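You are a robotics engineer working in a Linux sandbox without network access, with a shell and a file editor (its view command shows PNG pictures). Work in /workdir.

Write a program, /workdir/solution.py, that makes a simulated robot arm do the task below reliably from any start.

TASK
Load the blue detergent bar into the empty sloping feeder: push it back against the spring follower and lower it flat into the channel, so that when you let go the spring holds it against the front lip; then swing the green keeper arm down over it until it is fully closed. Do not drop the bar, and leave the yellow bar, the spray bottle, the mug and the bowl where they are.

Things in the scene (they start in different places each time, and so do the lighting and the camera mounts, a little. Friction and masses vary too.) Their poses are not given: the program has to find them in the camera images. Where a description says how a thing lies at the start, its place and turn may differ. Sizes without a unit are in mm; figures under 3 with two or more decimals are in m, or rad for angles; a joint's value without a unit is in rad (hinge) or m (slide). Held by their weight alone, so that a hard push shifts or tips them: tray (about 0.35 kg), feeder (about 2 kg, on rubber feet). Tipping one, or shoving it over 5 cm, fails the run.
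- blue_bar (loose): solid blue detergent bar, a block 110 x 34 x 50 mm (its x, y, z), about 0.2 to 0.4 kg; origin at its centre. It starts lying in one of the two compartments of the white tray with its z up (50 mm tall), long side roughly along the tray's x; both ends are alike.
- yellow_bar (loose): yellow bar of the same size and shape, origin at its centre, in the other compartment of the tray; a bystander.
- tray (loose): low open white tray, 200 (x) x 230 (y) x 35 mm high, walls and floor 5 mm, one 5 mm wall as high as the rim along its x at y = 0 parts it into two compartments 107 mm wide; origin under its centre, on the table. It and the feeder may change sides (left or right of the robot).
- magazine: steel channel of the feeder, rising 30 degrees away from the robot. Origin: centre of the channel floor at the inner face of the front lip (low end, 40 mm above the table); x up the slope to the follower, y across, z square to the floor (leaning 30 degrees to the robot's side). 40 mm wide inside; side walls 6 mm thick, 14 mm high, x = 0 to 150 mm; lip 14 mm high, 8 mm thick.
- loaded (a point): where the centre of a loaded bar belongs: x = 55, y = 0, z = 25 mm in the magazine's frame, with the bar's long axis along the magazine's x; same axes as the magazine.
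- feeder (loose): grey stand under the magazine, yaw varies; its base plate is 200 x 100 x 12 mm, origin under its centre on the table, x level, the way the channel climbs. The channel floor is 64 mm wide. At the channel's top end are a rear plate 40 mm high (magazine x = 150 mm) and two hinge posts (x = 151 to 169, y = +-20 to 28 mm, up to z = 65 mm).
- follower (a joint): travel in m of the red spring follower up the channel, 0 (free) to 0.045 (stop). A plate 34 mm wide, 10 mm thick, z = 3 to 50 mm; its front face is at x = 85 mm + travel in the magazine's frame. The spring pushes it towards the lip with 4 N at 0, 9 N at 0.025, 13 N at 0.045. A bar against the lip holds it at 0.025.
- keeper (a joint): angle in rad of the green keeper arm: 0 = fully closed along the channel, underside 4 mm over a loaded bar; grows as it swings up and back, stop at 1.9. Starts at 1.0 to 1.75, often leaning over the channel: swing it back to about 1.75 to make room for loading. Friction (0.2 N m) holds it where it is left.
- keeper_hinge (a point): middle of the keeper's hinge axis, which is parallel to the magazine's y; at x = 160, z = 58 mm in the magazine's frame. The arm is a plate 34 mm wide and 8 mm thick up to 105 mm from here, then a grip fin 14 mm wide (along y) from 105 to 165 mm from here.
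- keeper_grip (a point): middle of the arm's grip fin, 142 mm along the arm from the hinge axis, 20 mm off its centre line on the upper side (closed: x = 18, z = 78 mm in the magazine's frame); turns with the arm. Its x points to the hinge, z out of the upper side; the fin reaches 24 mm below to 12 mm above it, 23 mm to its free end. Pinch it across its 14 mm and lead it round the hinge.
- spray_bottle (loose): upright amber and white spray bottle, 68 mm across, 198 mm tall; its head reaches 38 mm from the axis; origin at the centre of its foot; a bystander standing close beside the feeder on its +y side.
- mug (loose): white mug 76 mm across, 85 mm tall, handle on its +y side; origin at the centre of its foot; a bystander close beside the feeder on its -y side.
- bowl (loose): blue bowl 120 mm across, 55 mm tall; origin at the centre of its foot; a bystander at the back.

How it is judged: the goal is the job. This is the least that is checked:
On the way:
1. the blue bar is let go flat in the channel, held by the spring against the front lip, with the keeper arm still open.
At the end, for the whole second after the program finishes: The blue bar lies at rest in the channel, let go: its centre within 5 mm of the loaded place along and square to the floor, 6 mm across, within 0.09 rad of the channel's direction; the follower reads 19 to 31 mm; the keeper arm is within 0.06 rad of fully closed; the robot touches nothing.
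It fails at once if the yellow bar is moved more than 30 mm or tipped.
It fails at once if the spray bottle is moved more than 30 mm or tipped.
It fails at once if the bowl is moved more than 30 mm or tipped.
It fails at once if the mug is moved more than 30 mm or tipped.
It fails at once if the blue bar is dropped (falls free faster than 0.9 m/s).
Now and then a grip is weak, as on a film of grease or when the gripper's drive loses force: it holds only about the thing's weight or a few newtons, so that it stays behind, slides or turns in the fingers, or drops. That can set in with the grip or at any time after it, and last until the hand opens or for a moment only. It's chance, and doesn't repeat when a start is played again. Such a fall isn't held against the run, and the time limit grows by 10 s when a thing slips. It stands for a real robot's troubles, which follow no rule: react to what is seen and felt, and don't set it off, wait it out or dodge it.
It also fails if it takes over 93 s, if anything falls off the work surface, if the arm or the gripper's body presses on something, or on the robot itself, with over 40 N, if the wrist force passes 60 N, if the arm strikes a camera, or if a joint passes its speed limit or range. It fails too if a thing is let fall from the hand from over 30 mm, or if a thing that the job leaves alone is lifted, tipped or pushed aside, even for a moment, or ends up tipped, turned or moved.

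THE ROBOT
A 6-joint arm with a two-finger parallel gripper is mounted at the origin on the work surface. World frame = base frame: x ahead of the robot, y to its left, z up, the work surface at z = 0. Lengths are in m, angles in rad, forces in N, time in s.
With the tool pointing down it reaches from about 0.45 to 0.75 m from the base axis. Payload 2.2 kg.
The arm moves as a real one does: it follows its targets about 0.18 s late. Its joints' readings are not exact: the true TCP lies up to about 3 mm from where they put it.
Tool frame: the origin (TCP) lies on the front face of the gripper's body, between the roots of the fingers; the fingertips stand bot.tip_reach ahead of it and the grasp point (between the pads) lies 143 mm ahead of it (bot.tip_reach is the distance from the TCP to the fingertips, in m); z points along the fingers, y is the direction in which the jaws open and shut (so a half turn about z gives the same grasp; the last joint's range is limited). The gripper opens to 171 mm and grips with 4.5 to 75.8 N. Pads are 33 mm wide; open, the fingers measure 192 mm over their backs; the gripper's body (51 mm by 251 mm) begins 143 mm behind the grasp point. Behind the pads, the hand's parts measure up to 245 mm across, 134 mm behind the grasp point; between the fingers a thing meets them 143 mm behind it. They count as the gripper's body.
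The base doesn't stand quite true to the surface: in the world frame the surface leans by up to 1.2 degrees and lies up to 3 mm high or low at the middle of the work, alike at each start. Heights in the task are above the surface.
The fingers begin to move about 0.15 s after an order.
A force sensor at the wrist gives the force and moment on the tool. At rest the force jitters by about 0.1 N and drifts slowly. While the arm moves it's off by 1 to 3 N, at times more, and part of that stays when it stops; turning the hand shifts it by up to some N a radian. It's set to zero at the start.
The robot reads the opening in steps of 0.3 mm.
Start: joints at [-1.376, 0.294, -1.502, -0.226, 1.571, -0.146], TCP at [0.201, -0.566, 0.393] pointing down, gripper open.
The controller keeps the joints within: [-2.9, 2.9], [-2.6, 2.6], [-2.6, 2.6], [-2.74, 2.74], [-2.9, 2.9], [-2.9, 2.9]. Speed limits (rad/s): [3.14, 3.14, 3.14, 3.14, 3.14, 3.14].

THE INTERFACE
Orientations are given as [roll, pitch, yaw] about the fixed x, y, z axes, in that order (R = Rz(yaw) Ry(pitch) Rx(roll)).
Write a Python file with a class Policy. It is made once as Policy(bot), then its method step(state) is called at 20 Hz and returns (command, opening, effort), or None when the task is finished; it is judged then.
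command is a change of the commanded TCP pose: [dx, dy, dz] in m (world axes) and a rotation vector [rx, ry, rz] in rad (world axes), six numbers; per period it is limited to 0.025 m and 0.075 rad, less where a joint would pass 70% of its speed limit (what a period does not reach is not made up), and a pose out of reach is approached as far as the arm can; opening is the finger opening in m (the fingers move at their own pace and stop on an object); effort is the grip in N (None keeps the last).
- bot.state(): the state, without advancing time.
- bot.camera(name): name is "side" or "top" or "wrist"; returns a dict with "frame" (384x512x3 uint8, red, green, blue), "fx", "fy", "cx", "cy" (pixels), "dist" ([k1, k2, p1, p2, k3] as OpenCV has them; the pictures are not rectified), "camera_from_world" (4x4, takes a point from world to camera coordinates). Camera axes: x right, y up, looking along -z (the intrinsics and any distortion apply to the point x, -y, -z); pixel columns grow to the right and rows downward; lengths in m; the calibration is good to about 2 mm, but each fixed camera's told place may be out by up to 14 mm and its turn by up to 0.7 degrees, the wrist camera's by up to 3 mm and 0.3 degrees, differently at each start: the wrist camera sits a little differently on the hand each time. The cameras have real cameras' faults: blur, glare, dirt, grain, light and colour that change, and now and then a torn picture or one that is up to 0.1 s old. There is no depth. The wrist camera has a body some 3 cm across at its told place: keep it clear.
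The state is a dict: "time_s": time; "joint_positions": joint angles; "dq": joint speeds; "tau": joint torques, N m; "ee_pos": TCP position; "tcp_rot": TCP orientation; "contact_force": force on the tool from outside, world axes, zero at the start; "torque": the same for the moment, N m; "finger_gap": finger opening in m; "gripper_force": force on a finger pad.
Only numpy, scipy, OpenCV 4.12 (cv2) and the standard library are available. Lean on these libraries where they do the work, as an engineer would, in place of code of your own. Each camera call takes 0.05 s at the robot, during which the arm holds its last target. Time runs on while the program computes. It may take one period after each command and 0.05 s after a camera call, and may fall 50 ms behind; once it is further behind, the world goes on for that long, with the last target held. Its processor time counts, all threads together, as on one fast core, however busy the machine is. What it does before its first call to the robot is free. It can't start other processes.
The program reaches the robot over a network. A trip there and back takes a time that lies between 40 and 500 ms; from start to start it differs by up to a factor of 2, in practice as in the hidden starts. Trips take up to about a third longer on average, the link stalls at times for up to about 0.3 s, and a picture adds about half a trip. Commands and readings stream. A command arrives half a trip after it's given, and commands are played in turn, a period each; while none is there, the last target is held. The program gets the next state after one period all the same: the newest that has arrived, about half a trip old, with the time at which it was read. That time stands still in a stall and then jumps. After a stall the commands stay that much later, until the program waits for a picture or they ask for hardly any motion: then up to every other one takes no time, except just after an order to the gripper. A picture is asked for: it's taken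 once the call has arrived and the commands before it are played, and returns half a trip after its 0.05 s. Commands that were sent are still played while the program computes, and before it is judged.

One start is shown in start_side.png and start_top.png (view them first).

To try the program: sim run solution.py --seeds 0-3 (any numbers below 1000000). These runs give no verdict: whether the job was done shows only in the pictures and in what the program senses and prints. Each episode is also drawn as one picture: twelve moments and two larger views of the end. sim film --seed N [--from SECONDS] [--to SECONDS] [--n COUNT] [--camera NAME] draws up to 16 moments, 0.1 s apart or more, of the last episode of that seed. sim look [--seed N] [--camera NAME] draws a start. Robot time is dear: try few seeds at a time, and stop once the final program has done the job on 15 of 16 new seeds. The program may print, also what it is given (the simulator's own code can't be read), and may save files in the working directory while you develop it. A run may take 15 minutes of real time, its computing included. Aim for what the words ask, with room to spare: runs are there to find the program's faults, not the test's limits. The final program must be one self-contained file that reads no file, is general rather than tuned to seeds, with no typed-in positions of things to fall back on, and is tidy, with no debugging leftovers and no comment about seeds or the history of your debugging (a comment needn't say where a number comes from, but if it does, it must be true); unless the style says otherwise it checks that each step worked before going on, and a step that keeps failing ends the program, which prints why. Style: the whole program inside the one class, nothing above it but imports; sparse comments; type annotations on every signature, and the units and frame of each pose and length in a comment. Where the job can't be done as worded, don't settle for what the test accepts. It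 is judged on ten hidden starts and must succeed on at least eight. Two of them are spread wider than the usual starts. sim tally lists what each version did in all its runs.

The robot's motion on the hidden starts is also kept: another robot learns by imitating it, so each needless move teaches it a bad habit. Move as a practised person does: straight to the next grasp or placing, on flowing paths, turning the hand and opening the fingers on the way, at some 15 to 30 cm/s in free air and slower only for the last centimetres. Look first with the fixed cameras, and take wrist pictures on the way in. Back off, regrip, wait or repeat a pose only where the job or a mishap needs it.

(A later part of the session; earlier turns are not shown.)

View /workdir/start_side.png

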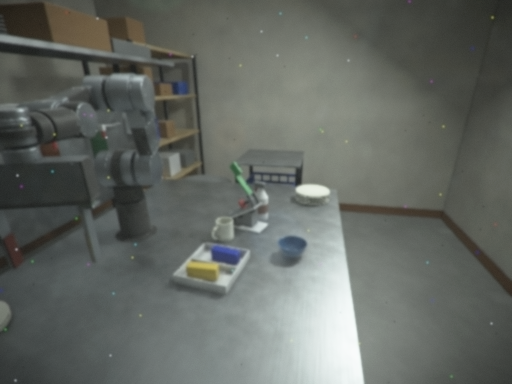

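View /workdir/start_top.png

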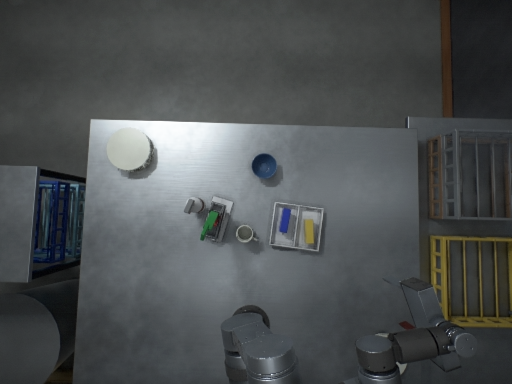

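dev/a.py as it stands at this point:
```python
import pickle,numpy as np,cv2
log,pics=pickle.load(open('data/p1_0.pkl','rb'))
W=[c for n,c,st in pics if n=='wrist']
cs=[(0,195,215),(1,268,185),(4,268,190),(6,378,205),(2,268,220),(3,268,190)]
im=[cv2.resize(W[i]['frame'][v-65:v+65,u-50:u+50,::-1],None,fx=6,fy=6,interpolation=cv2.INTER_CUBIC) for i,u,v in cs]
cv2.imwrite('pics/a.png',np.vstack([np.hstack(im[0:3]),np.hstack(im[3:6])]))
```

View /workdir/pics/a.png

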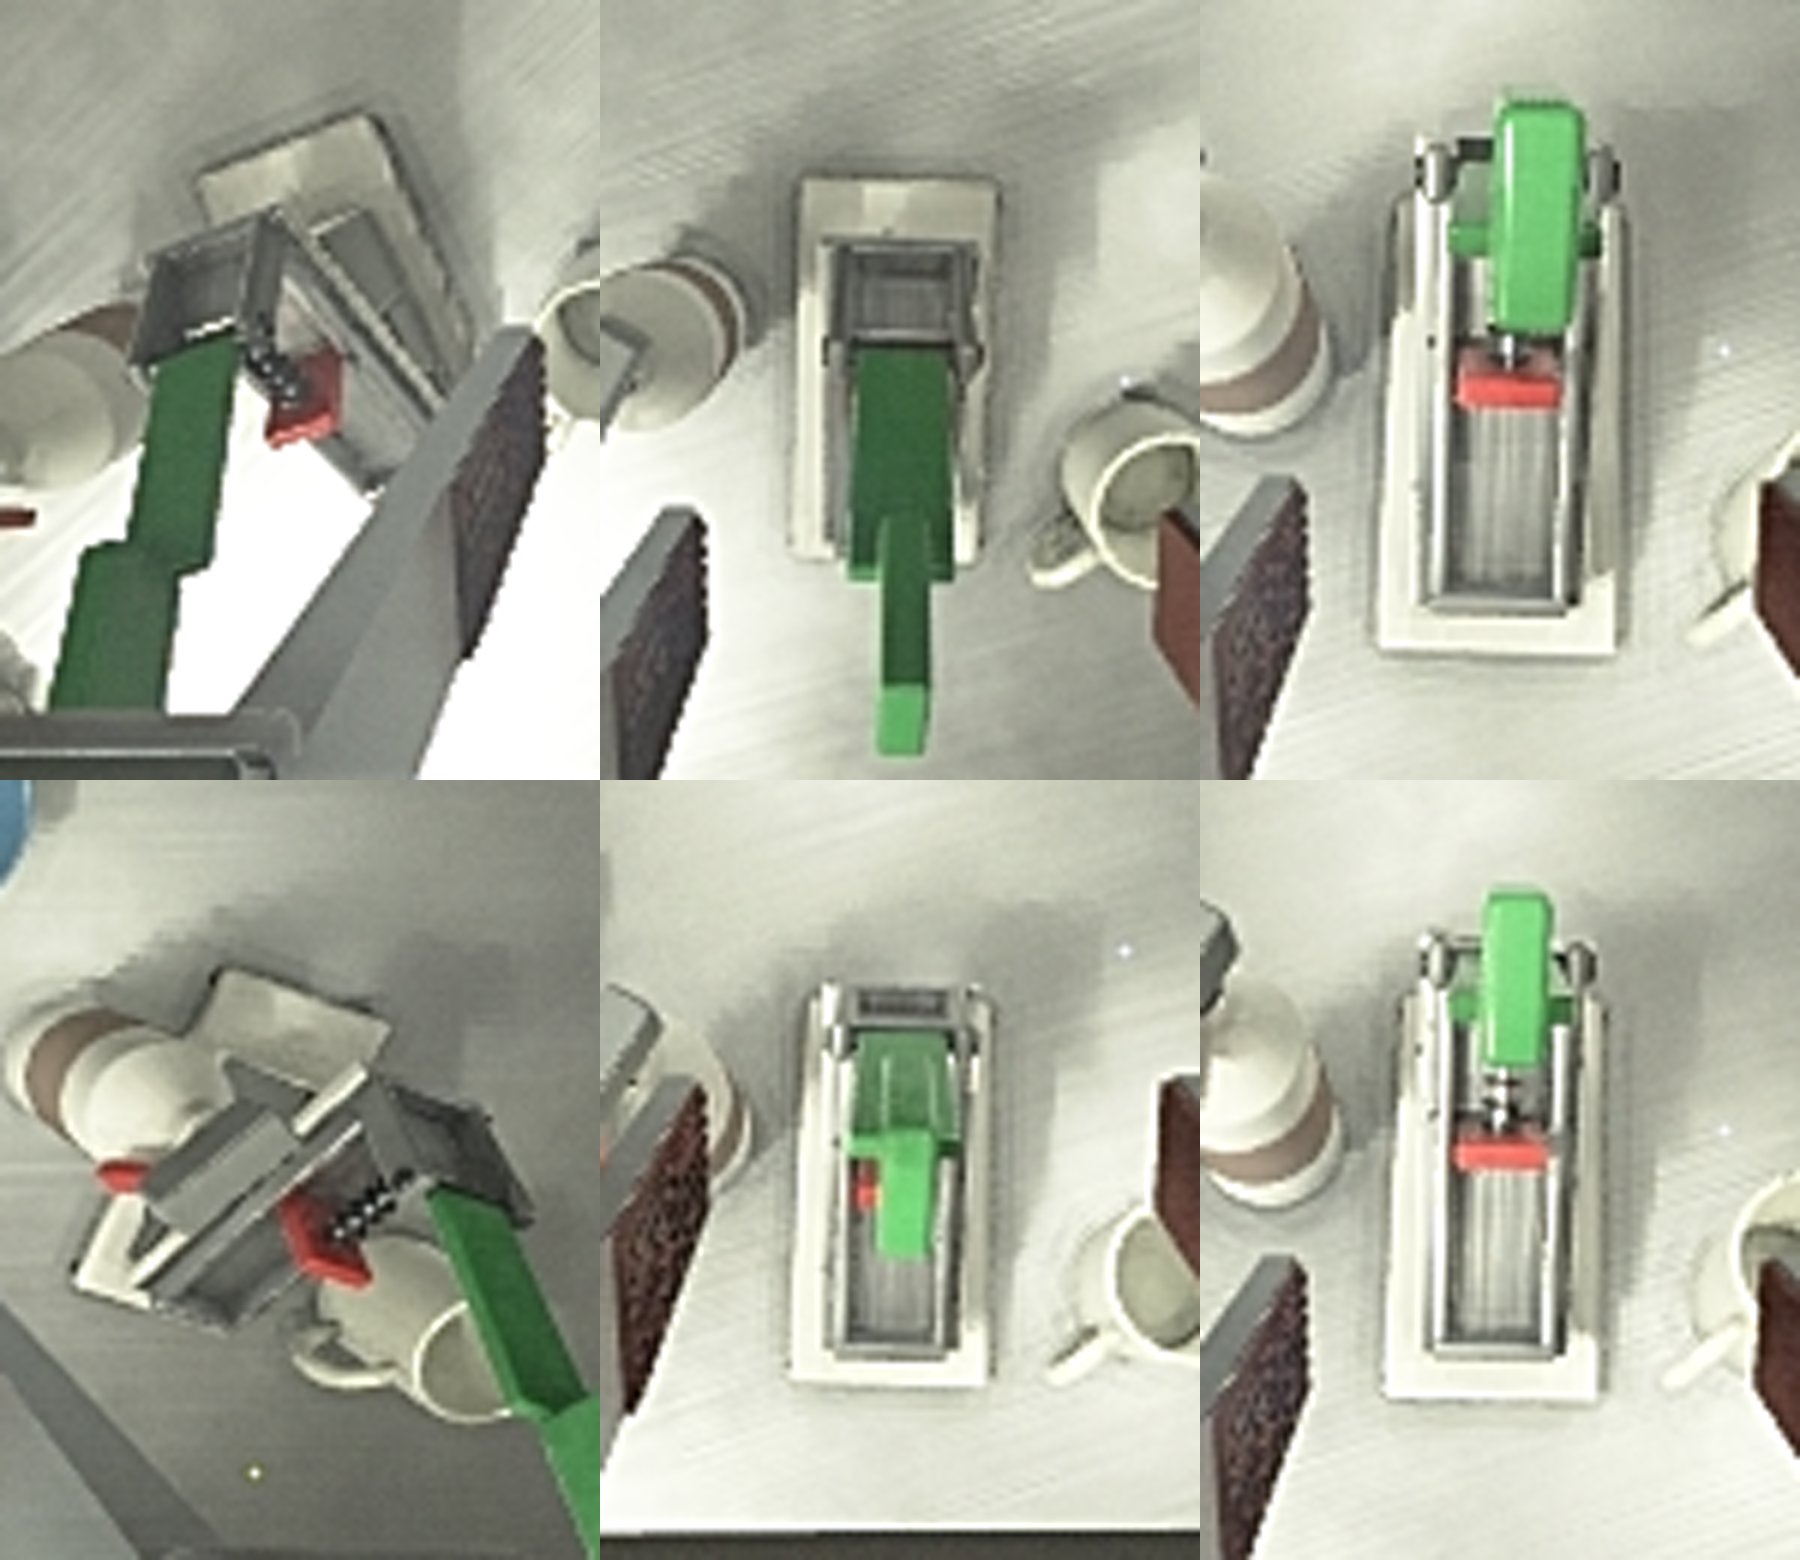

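```bash
cd /workdir; cat > dev/co.py <<'E'
import pickle,numpy as np,cv2,glob,time,itertools
from scipy.spatial.transform import Rotation as R
np.set_printoptions(precision=3,suppress=True,linewidth=200)
def pose(p=(0,0,0),r=(0,0,0)):
    T=np.eye(4);T[:3,:3]=cv2.Rodrigues(np.array(r,float))[0];T[:3,3]=p;return T
def view(c):
    im=c['frame'].astype(np.float32)
    g=np.median(im[100:280:3,130:380:3].reshape(-1,3),0); im=im*(g.mean()/g)
    r,g,b=cv2.split(im)
    ch=np.dstack([g-np.maximum(r,b),r-np.maximum(g,b),np.minimum(b-r,b+r-2*g)])
    n=np.clip(cv2.GaussianBlur(ch,(0,0),0.8)/(cv2.GaussianBlur(im.max(2),(0,0),.8)[...,None]+25),0,0.3)
    return dict(T=np.diag([1,-1,-1,1])@c['camera_from_world'],f=np.array([c['fx'],c['fy']]),c=np.array([c['cx'],c['cy']]),n=n.astype(np.float32),im=c['frame'])
def proj(v,P):
    q=P@v['T'][:3,:3].T+v['T'][:3,3]; return q[...,:2]/q[...,2:]*v['f']+v['c']
CUBE=np.array(list(itertools.product([0,1],repeat=3)))
def box(T,lo,hi): return (np.array(lo)+CUBE*(np.array(hi)-lo))/1000@T[:3,:3].T+T[:3,3]
def parts(x,y,yaw,th):
    M=pose((x,y,.04),(0,0,yaw))@pose(r=(0,-np.pi/6,0));K=M@pose((.16,0,.058),(0,th,0))
    return [(1,box(M,(85,-17,3),(95,17,50))),(0,box(K,(-105,-17,-4),(0,17,4))),(0,box(K,(-165,-7,-4),(-105,7,32)))]
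def match(v,ps,rng):
    uv=[proj(v,b) for _,b in ps]; al=np.vstack(uv); lo=np.floor(al.min(0)).astype(int)-5; sz=np.ceil(al.max(0)).astype(int)+6-lo
    t=np.zeros((sz[1],sz[0],3),np.uint8)
    for (k,_),u in zip(ps,uv): cv2.fillConvexPoly(t,cv2.convexHull(((u-lo)*16).astype(np.int32)),(255*np.eye(3)[k]).tolist(),cv2.LINE_8,4)
    w=cv2.getRectSubPix(v['n'][...,0].copy(),(1,1),(0,0))
    win=cv2.warpAffine(v['n'],np.float32([[1,0,rng-lo[0]],[0,1,rng-lo[1]]]),tuple(sz+2*rng))[...,:2]
    t=t[...,:2].astype(np.float32); t-=t.mean((0,1)); t/=np.linalg.norm(t)
    s=cv2.matchTemplate(np.ascontiguousarray(win),t,cv2.TM_CCORR)
    _,m,_,l=cv2.minMaxLoc(s); return m,np.array(l)-rng
def coarse(vs):
    G=np.stack(np.meshgrid(np.arange(.35,.85,.012),np.arange(-.5,.5,.012),[.22,.25,.28],indexing='ij'),-1).reshape(-1,3)
    s=1
    for v in vs:
        m=cv2.GaussianBlur(v['n'][...,0],(0,0),3); uv=proj(v,G).astype(np.float32)
        s=s*cv2.remap(m,uv[None],None,cv2.INTER_LINEAR)[0]
    p=G[s.argmax()]; x=np.array([p[0]-.05,p[1],0,1.4])
    for st,rng in((.2,18),(.07,5),(.03,3)):
        best=None
        for dy,dt in itertools.product(np.arange(-3,4) if st>.1 else range(-2,3),range(-2,3)):
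            c=x+[0,0,dy*st,dt*st]
            c[:2]+=.08*(np.array([np.cos(x[2]),np.sin(x[2])])-[np.cos(c[2]),np.sin(c[2])])
            r=[match(v,parts(*c),rng+4*(st<.1)) for v in vs]; sc=sum(np.log(max(a,1e-3)) for a,_ in r)
            if best is None or sc>best[0]: best=sc,c,r
        sc,x,r=best; P=np.vstack([b for _,b in parts(*x)]).mean(0)
        J=np.vstack([np.array([(proj(v,P+d*1e-3)-proj(v,P))*1e3 for d in np.eye(3)[:2]]).T for v in vs])
        x[:2]+=np.linalg.lstsq(J,np.hstack([l for _,l in r]),rcond=None)[0]
    return x,r
if __name__=='__main__':
  out=[]
  for f in sorted(glob.glob('data/p0_*')):
    d=pickle.load(open(f,'rb'));t=time.time();vs=[view(d[n]) for n in('top','side')]
    x,r=coarse(vs);print(f,x,'r',np.hypot(*x[:2]).round(3),'az',np.arctan2(x[1],x[0]).round(2),r,round(time.time()-t,2))
    for v,(_,l) in zip(vs,r):
        c=proj(v,np.r_[x[:2]+[.06,0],.15]).astype(int); im=cv2.resize(v['im'][c[1]-45:c[1]+45,c[0]-37:c[0]+37,::-1],None,fx=4,fy=4)
        for k,b in parts(*x): cv2.polylines(im,[cv2.convexHull(((proj(v,b)+l-c+[37.5,45.5])*4).astype(np.int32))],True,(255,0,255))
        out.append(im)
  cv2.imwrite('pics/a.png',np.vstack([np.hstack(out[i:i+6]) for i in range(0,24,6)]))
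E
python3 dev/co.py
```

View /workdir/pics/a.png

```text
data/p0_0.pkl [ 0.487 -0.127 -0.37   1.53 ] r 0.504 az -0.25 [(2.6664061546325684, array([ 0, -1])), (2.422834873199463, array([-1,  0]))] 0.24
data/p0_1.pkl [0.474 0.266 0.    0.97 ] r 0.544 az 0.51 [(3.627852439880371, array([-1,  1])), (2.491748809814453, array([1, 2]))] 0.22
data/p0_10.pkl [0.425 0.208 0.46  1.7  ] r 0.473 az 0.46 [(2.1526832580566406, array([-1, -2])), (1.1296286582946777, array([-3,  2]))] 0.2
data/p0_11.pkl [ 0.365 -0.235 -0.43   1.67 ] r 0.434 az -0.57 [(0.41924184560775757, array([2, 2])), (3.724942207336426, array([ 1, -2]))] 0.22
data/p0_2.pkl [ 0.446 -0.218 -0.3    1.07 ] r 0.497 az -0.45 [(3.8333237171173096, array([1, 0])), (3.2850894927978516, array([ 0, -1]))] 0.23
data/p0_3.pkl [0.527 0.247 0.27  1.13 ] r 0.582 az 0.44 [(3.227893829345703, array([0, 1])), (1.9070723056793213, array([1, 3]))] 0.22
data/p0_4.pkl [ 0.469 -0.283 -0.3    1.27 ] r 0.547 az -0.54 [(3.4691925048828125, array([-1,  0])), (5.319004535675049, array([0, 1]))] 0.25
data/p0_5.pkl [ 0.381  0.311 -0.13   1.67 ] r 0.492 az 0.68 [(1.3986594676971436, array([ 0, -1])), (1.4378701448440552, array([-2, -2]))] 0.21
data/p0_6.pkl [ 0.49  -0.123 -0.07   1.1  ] r 0.505 az -0.25 [(3.1058764457702637, array([1, 1])), (4.0457844734191895, array([ 2, -1]))] 0.23
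data/p0_7.pkl [ 0.379  0.248 -0.32   1.44 ] r 0.453 az 0.58 [(3.8064537048339844, array([ 0, -1])), (3.0076112747192383, array([-1,  0]))] 0.22
data/p0_8.pkl [ 0.424 -0.234  0.2    1.47 ] r 0.485 az -0.5 [(2.8547420501708984, array([0, 0])), (4.667689800262451, array([0, 0]))] 0.23
data/p0_9.pkl [ 0.421 -0.308 -0.19   1.2  ] r 0.522 az -0.63 [(3.7335996627807617, array([3, 0])), (0.8971614241600037, array([-1, -4]))] 0.25
```

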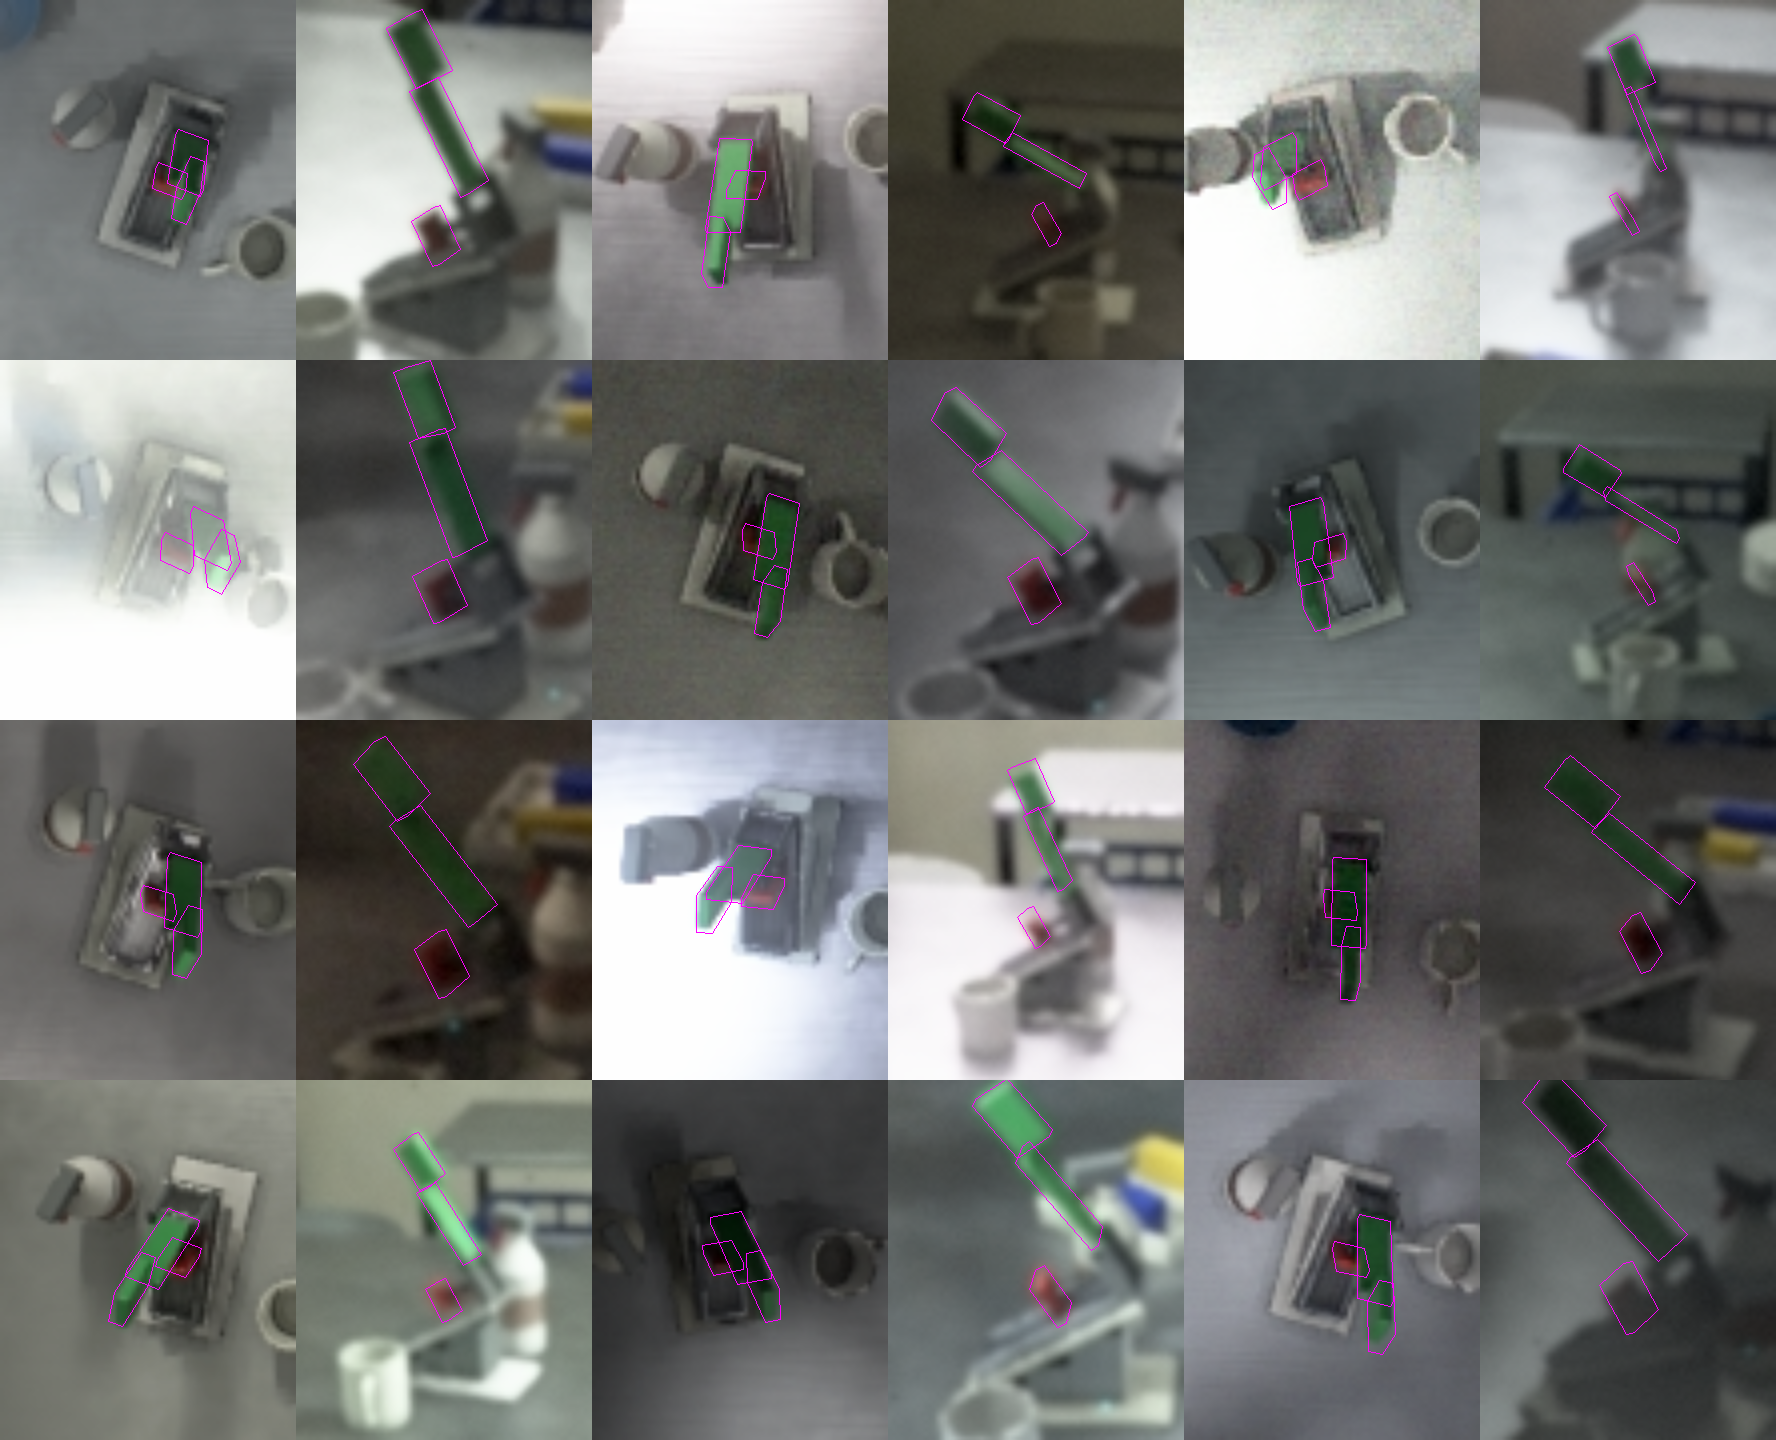

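```bash
cd /workdir; cat > dev/a.py <<'E'
import sys;sys.path.insert(0,'dev')
from co import *
out=[]
for f in sorted(glob.glob('data/p0_*'))[:8]:
    d=pickle.load(open(f,'rb'));c=d['wrist'];v=view(c)
    X=pose((0.0838,-0.012,-0.0856),(2.096,2.099,0.2454))
    v['T']=np.diag([1,-1,-1,1])@np.linalg.inv(X); g=d['st']['finger_gap']*500
    for s,u0 in((-1,165),(1,325)):
        im=cv2.resize(c['frame'][195:275,u0:u0+70,::-1],None,fx=6,fy=6,interpolation=cv2.INTER_CUBIC)
        P=np.array([[16.5,s*g,154.1],[-16.5,s*g,154.1],[-16.5,s*g,90],[16.5,s*g,90]])/1000
        cv2.polylines(im,[((proj(v,P)-[u0-.5,194.5])*6).astype(np.int32)],True,(0,255,0)); out.append(im)
    print(c['fx'],c['cx'],c['cy'],g)
cv2.imwrite('pics/a.png',np.vstack([np.hstack(out[i:i+4]) for i in range(0,16,4)]))
E
python3 dev/a.py
```

View /workdir/pics/a.png

```text
185.9648105436573 263.0281713344316 195.2451070840198 85.73249999999999
185.9648105436573 263.0281713344316 195.2451070840198 85.73249999999999
185.9648105436573 263.0281713344316 195.2451070840198 85.73249999999999
185.9648105436573 263.0281713344316 195.2451070840198 85.73249999999999
185.9648105436573 263.0281713344316 195.2451070840198 85.73249999999999
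185.9648105436573 263.0281713344316 195.2451070840198 85.73249999999999
185.9648105436573 263.0281713344316 195.2451070840198 85.73249999999999
185.9648105436573 263.0281713344316 195.2451070840198 85.73249999999999
```

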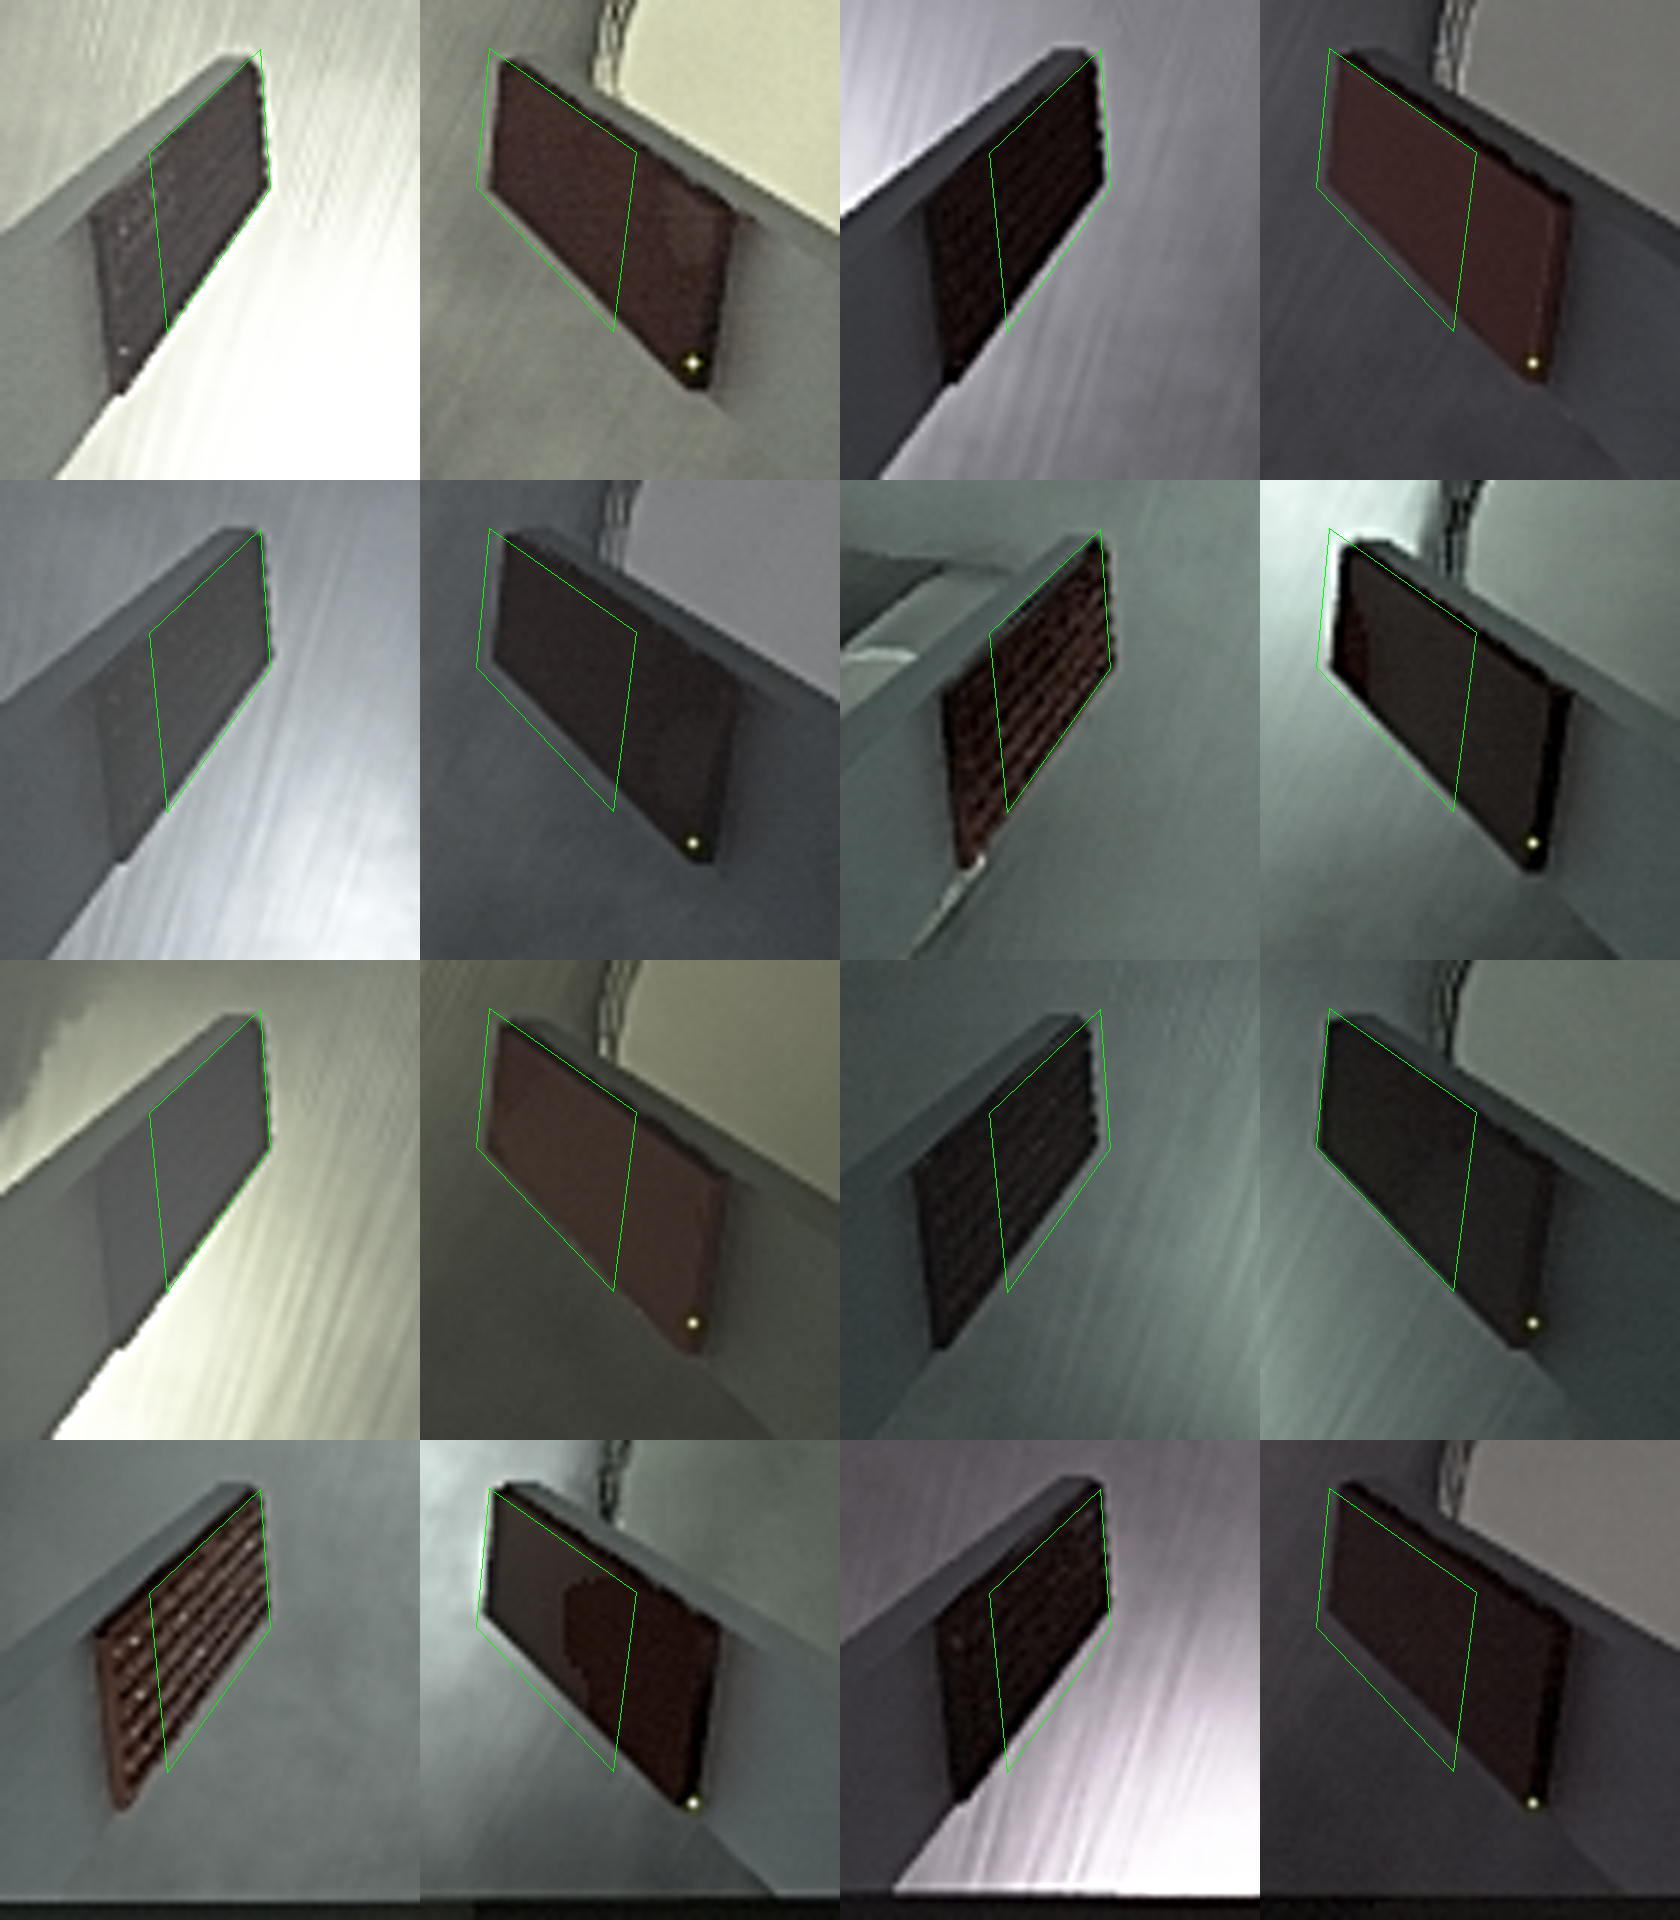

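```bash
cd /workdir; cat > dev/ed.py <<'E'
import sys;sys.path.insert(0,'dev')
from co import *
from scipy.optimize import least_squares
from scipy.ndimage import map_coordinates
def view2(c):
    v=view(c); im=c['frame'].astype(np.float32)
    g=np.median(im[100:280:3,130:380:3].reshape(-1,3),0); im=im*(g.mean()/g)
    r,g,b=cv2.split(im)
    v['e']=[g-(r+b)/2,r-(g+b)/2,b-(r+g)/2,(r+g+b)/3]; return v
def offsets(v,uv,n,ch,signed,reach):
    s=np.arange(-reach-1,reach+1.01,.5); t=n[:,::-1]*[1,-1]
    g=(uv[:,None,None]+s[None,:,None,None]*n[:,None,None]+np.array([-1.5,-.5,.5,1.5])[None,None,:,None]*t[:,None,None])
    prof=np.zeros(g.shape[:2])
    for k in np.unique(ch): prof[ch==k]=map_coordinates(v['e'][k],[g[ch==k][...,1],g[ch==k][...,0]],order=1).mean(2)
    d=prof[:,:-3]-prof[:,3:]; d=np.where(signed[:,None],d,abs(d)); s=(s[:-3]+s[3:])/2
    c=d[:,1:-1]; pk=(c>=d[:,:-2])&(c>d[:,2:])
    i=1+np.argmax(c*pk*np.exp(-.5*(s[1:-1]/reach)**2),1); j=np.arange(len(i))
    a,b,c=d[j,i-1],d[j,i],d[j,i+1]
    return s[i]+.25*np.clip((a-c)/np.minimum(a-2*b+c,-1e-6),-1,1), np.maximum(b,0)*pk[j,i-1]
if __name__=='__main__':
  X=pose((0.0838,-0.012,-0.0856),(2.096,2.099,0.2454))
  for f in sorted(glob.glob('data/p0_*')):
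    d=pickle.load(open(f,'rb'));c=d['wrist'];v=view2(c);g=d['st']['finger_gap']/2+0.0
    v['T']=np.diag([1,-1,-1,1])@np.linalg.inv(X)
    P=[];D=[];O=[]
    for s in(-1,1):
        for x in np.linspace(-.012,.012,10): P.append([x,s*g,.154]);D.append([1,0,0]);O.append([0,0,1])
        for z in np.linspace(.085,.147,14): P.append([-.0165,s*g,z]);D.append([0,0,1]);O.append([-1,0,0])
    P,D,O=map(np.array,(P,D,O)); x=np.zeros(3)
    for reach in(4,2,2):
        uv=proj(v,P-x);t=proj(v,P-x+D*1e-3)-uv;n=t[:,::-1]*[1,-1];n/=np.linalg.norm(n,axis=1)[:,None]
        n*=-np.sign(((proj(v,P-x+O*1e-3)-uv)*n).sum(1))[:,None]
        o,w=offsets(v,uv,n,np.full(len(P),3),np.ones(len(P),bool),reach)
        r=least_squares(lambda y:(((proj(v,P-y)-uv)*n).sum(1)-o)*(w>3),x,loss='cauchy',f_scale=.4,x_scale=1e-3);x=r.x
    print(f,x*1000,np.sqrt(np.mean(r.fun**2)).round(2),[np.median(a).round(2) for a in np.split(r.fun,[10,24,34])],[np.median(a).round() for a in np.split(w,[10,24,34])])
E
python3 dev/ed.py
```

```text
data/p0_0.pkl [-1.612 -1.052  3.963] 0.11 [np.float64(-0.07), np.float64(0.03), np.float64(0.05), np.float64(-0.05)] [np.float64(148.0), np.float64(171.0), np.float64(82.0), np.float64(78.0)]
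data/p0_1.pkl [-3.165 -0.215  4.607] 0.09 [np.float64(0.1), np.float64(-0.04), np.float64(-0.06), np.float64(0.07)] [np.float64(129.0), np.float64(132.0), np.float64(25.0), np.float64(22.0)]
data/p0_10.pkl [-3.245 -1.748  3.91 ] 0.13 [np.float64(0.12), np.float64(-0.08), np.float64(-0.1), np.float64(0.04)] [np.float64(85.0), np.float64(96.0), np.float64(44.0), np.float64(39.0)]
data/p0_11.pkl [-1.092 -1.289  3.794] 0.42 [np.float64(0.87), np.float64(-0.12), np.float64(-0.12), np.float64(0.15)] [np.float64(76.0), np.float64(64.0), np.float64(189.0), np.float64(98.0)]
data/p0_2.pkl [-0.89  -0.882  2.841] 0.25 [np.float64(0.31), np.float64(-0.16), np.float64(-0.21), np.float64(0.21)] [np.float64(79.0), np.float64(145.0), np.float64(37.0), np.float64(15.0)]
data/p0_3.pkl [-1.892  1.623  3.595] 0.09 [np.float64(0.07), np.float64(-0.06), np.float64(-0.05), np.float64(0.06)] [np.float64(72.0), np.float64(64.0), np.float64(70.0), np.float64(65.0)]
data/p0_4.pkl [-4.189 -0.325  1.277] 0.15 [np.float64(0.22), np.float64(-0.13), np.float64(-0.11), np.float64(0.1)] [np.float64(61.0), np.float64(72.0), np.float64(154.0), np.float64(84.0)]
data/p0_5.pkl [-5.298 -1.001  2.324] 0.19 [np.float64(0.27), np.float64(-0.17), np.float64(-0.14), np.float64(0.15)] [np.float64(88.0), np.float64(133.0), np.float64(31.0), np.float64(27.0)]
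data/p0_6.pkl [-2.83  -1.185  5.392] 0.11 [np.float64(0.11), np.float64(-0.04), np.float64(-0.08), np.float64(0.07)] [np.float64(87.0), np.float64(83.0), np.float64(116.0), np.float64(66.0)]
data/p0_7.pkl [-2.928  0.148  3.984] 0.1 [np.float64(0.03), np.float64(-0.0), np.float64(-0.01), np.float64(0.05)] [np.float64(77.0), np.float64(52.0), np.float64(23.0), np.float64(20.0)]
data/p0_8.pkl [-2.264  0.68   4.682] 0.31 [np.float64(0.61), np.float64(-0.17), np.float64(-0.19), np.float64(0.12)] [np.float64(44.0), np.float64(70.0), np.float64(98.0), np.float64(55.0)]
data/p0_9.pkl [-1.657  1.689  1.805] 0.08 [np.float64(-0.02), np.float64(-0.01), np.float64(-0.0), np.float64(0.03)] [np.float64(94.0), np.float64(90.0), np.float64(93.0), np.float64(76.0)]
```

```bash
cd /workdir; cat > dev/fe.py <<'E'
import sys;sys.path.insert(0,'dev')
from ed import *
EDGES=np.array([(a,b) for a in range(8) for b in range(a) if bin(a^b).count('1')==1])
def feeder(x):
    B=pose(x[:3],(0,0,0))@pose(r=(x[3],x[4],0))@pose(r=(0,0,x[5]))
    M=B@pose((0,0,.04),(0,-np.pi/6,0));K=M@pose((.16,0,.058),(0,x[6],0)); bx=x[7]*1000 if len(x)>7 else 70
    return [(0,box(K,(-105,-17,-4),(0,17,4))),(0,box(K,(-165,-7,-4),(-105,7,32))),(1,box(M,(85,-17,3),(95,17,50))),
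      (3,box(M,(0,20,0),(150,26,14))),(3,box(M,(0,-26,0),(150,-20,14))),(3,box(M,(-8,-26,0),(0,26,14))),
      (3,box(B,(bx-100,-50,0),(bx+100,50,12))),(4,box(M,(-8,-32,-8),(170,32,0))),
      (4,box(M,(151,20,0),(169,28,65))),(4,box(M,(151,-28,0),(169,-20,65))),(4,box(M,(150,-20,0),(158,20,40)))]
def cast(v,C,uv):
    Ti=np.linalg.inv(v['T']); d=np.c_[(uv-v['c'])/v['f'],np.ones(len(uv))]@Ti[:3,:3].T
    A=np.linalg.inv((C[:,[4,2,1]]-C[:,:1]).transpose(0,2,1))
    o=np.einsum('bij,bj->bi',A,Ti[:3,3]-C[:,0])[...,None]; dd=A@d.T+1e-12
    t0,t1=-o/dd,(1-o)/dd; n,f=np.minimum(t0,t1).max(1),np.maximum(t0,t1).min(1)
    n[(n>f)|(n<0)]=np.inf; return n.argmin(0),n.min(0)
def samples(v,ps):
    K=np.array([k for k,_ in ps]);C=np.array([b for _,b in ps]); U=proj(v,C)
    b,e=np.nonzero(np.broadcast_to((K<4)[:,None],(len(K),12))); i,j=EDGES[e].T
    t=U[b,j]-U[b,i];L=np.linalg.norm(t,axis=1);m=np.clip((L-2)//3.5,0,25).astype(int)
    r=np.repeat(np.arange(len(m)),m); u=np.concatenate([(np.arange(k)+.8)/(k+.6) for k in m])
    b,i,j=b[r],i[r],j[r]; n=(t/L[:,None])[r][:,::-1]*[1,-1]
    P=C[b,i]*(1-u[:,None])+C[b,j]*u[:,None]; uv=proj(v,P); z=P@v['T'][2,:3]+v['T'][2,3]
    (h0,z0),(h1,z1)=cast(v,C,uv-n*.7),cast(v,C,uv+n*.7)
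    k0,k1=np.where(z0<9,K[h0],-1),np.where(z1<9,K[h1],-1); k=K[b]
    ok=(np.minimum(z0,z1)>z-.008)&((h0==b)&(z0<9)|(h1==b)&(z1<9))
    ok&=np.where(k<3,(k0==k)!=(k1==k),(k0>2)|(k1>2))
    n[k1==k]*=-1
    return b[ok],i[ok],j[ok],u[ok,None],n[ok],k[ok]
def draw(v,ps,c,S=6,w=50,h=65):
    im=cv2.resize(v['im'][c[1]-h:c[1]+h,c[0]-w:c[0]+w,::-1],None,fx=S,fy=S,interpolation=cv2.INTER_CUBIC)
    b,i,j,u,n,k=samples(v,ps);C=np.array([b for _,b in ps]);uv=proj(v,C[b,i]*(1-u)+C[b,j]*u)
    for p in ((uv-c+[w+.5,h+.5])*S).astype(int): cv2.circle(im,tuple(p.tolist()),2,(255,0,255),-1)
    return im
if __name__=='__main__':
    log,pics=pickle.load(open('data/p1_0.pkl','rb'))
    W=[view2(c) for n,c,st in pics if n=='wrist']
    for v,(n,c,st) in zip(W,[p for p in pics if p[0]=='wrist']):
        v['T']=v['T']@pose(-R.from_euler('xyz',st['tcp_rot']).apply([.001,-.001,.0004]))
    x=np.array([.487,-.127,0,0,0,-.37,1.53,.07]); use=[W[i] for i in(0,1,2,3,4,5,6)]
    for reach,grey in((12,0),(8,0),(5,0),(3,0),(2,0),(3,1),(2,1),(1.5,1)):
        M=[]
        for v in use:
            ps=feeder(x);C=np.array([b for _,b in ps]);b,i,j,u,n,k=samples(v,ps)
            uv=proj(v,C[b,i]*(1-u)+C[b,j]*u);o,w=offsets(v,uv,n,k,k<3,reach)
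            M.append((v,b,i,j,u,n,(uv*n).sum(1)+o,np.clip(w/15,0,1)*((k<3)|grey)*(uv[:,1]<275)))
        def res(y):
            C=np.array([b for _,b in feeder(y)])
            return np.concatenate([((proj(v,C[b,i]*(1-u)+C[b,j]*u)*n).sum(1)-t)*w for v,b,i,j,u,n,t,w in M]+[(y-x)*3])
        r=least_squares(res,x,loss='cauchy',f_scale=reach/4);x=r.x;print(x*[1000,1000,1000,57.3,57.3,1,1,1000],np.median(abs(r.fun[r.fun!=0])))
    cs=[(0,195,215),(1,268,185),(4,268,190),(6,378,205),(2,268,220),(3,268,190)]
    im=[draw(W[i],feeder(x),np.array([u,v])) for i,u,v in cs]
    cv2.imwrite('pics/a.png',np.vstack([np.hstack(im[0:3]),np.hstack(im[3:6])]))
E
python3 dev/fe.py
```

View /workdir/pics/a.png

```text
[ 475.469 -124.89     9.4      1.41     3.831   -0.338    1.426   70.   ] 0.5143285043734949
[ 486.34  -128.526    1.458    0.053   -0.108   -0.339    1.502   70.   ] 0.4439365918243172
[ 486.127 -129.405    1.71    -0.092   -0.066   -0.335    1.502   70.   ] 0.4148384116171542
[ 487.225 -130.215    0.762   -0.332   -0.472   -0.335    1.511   70.   ] 0.37158562156136554
[ 487.399 -130.277    0.673   -0.364   -0.495   -0.338    1.511   70.   ] 0.3800358707127174
[ 488.397 -131.17    -1.614   -0.638   -1.001   -0.338    1.526   74.256] 0.39448733341908226
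[ 489.353 -131.53    -2.744   -0.755   -1.339   -0.337    1.533   73.306] 0.3238047186254358
[ 489.459 -131.628   -3.336   -0.747   -1.314   -0.336    1.53    73.178] 0.28495778701488916
```

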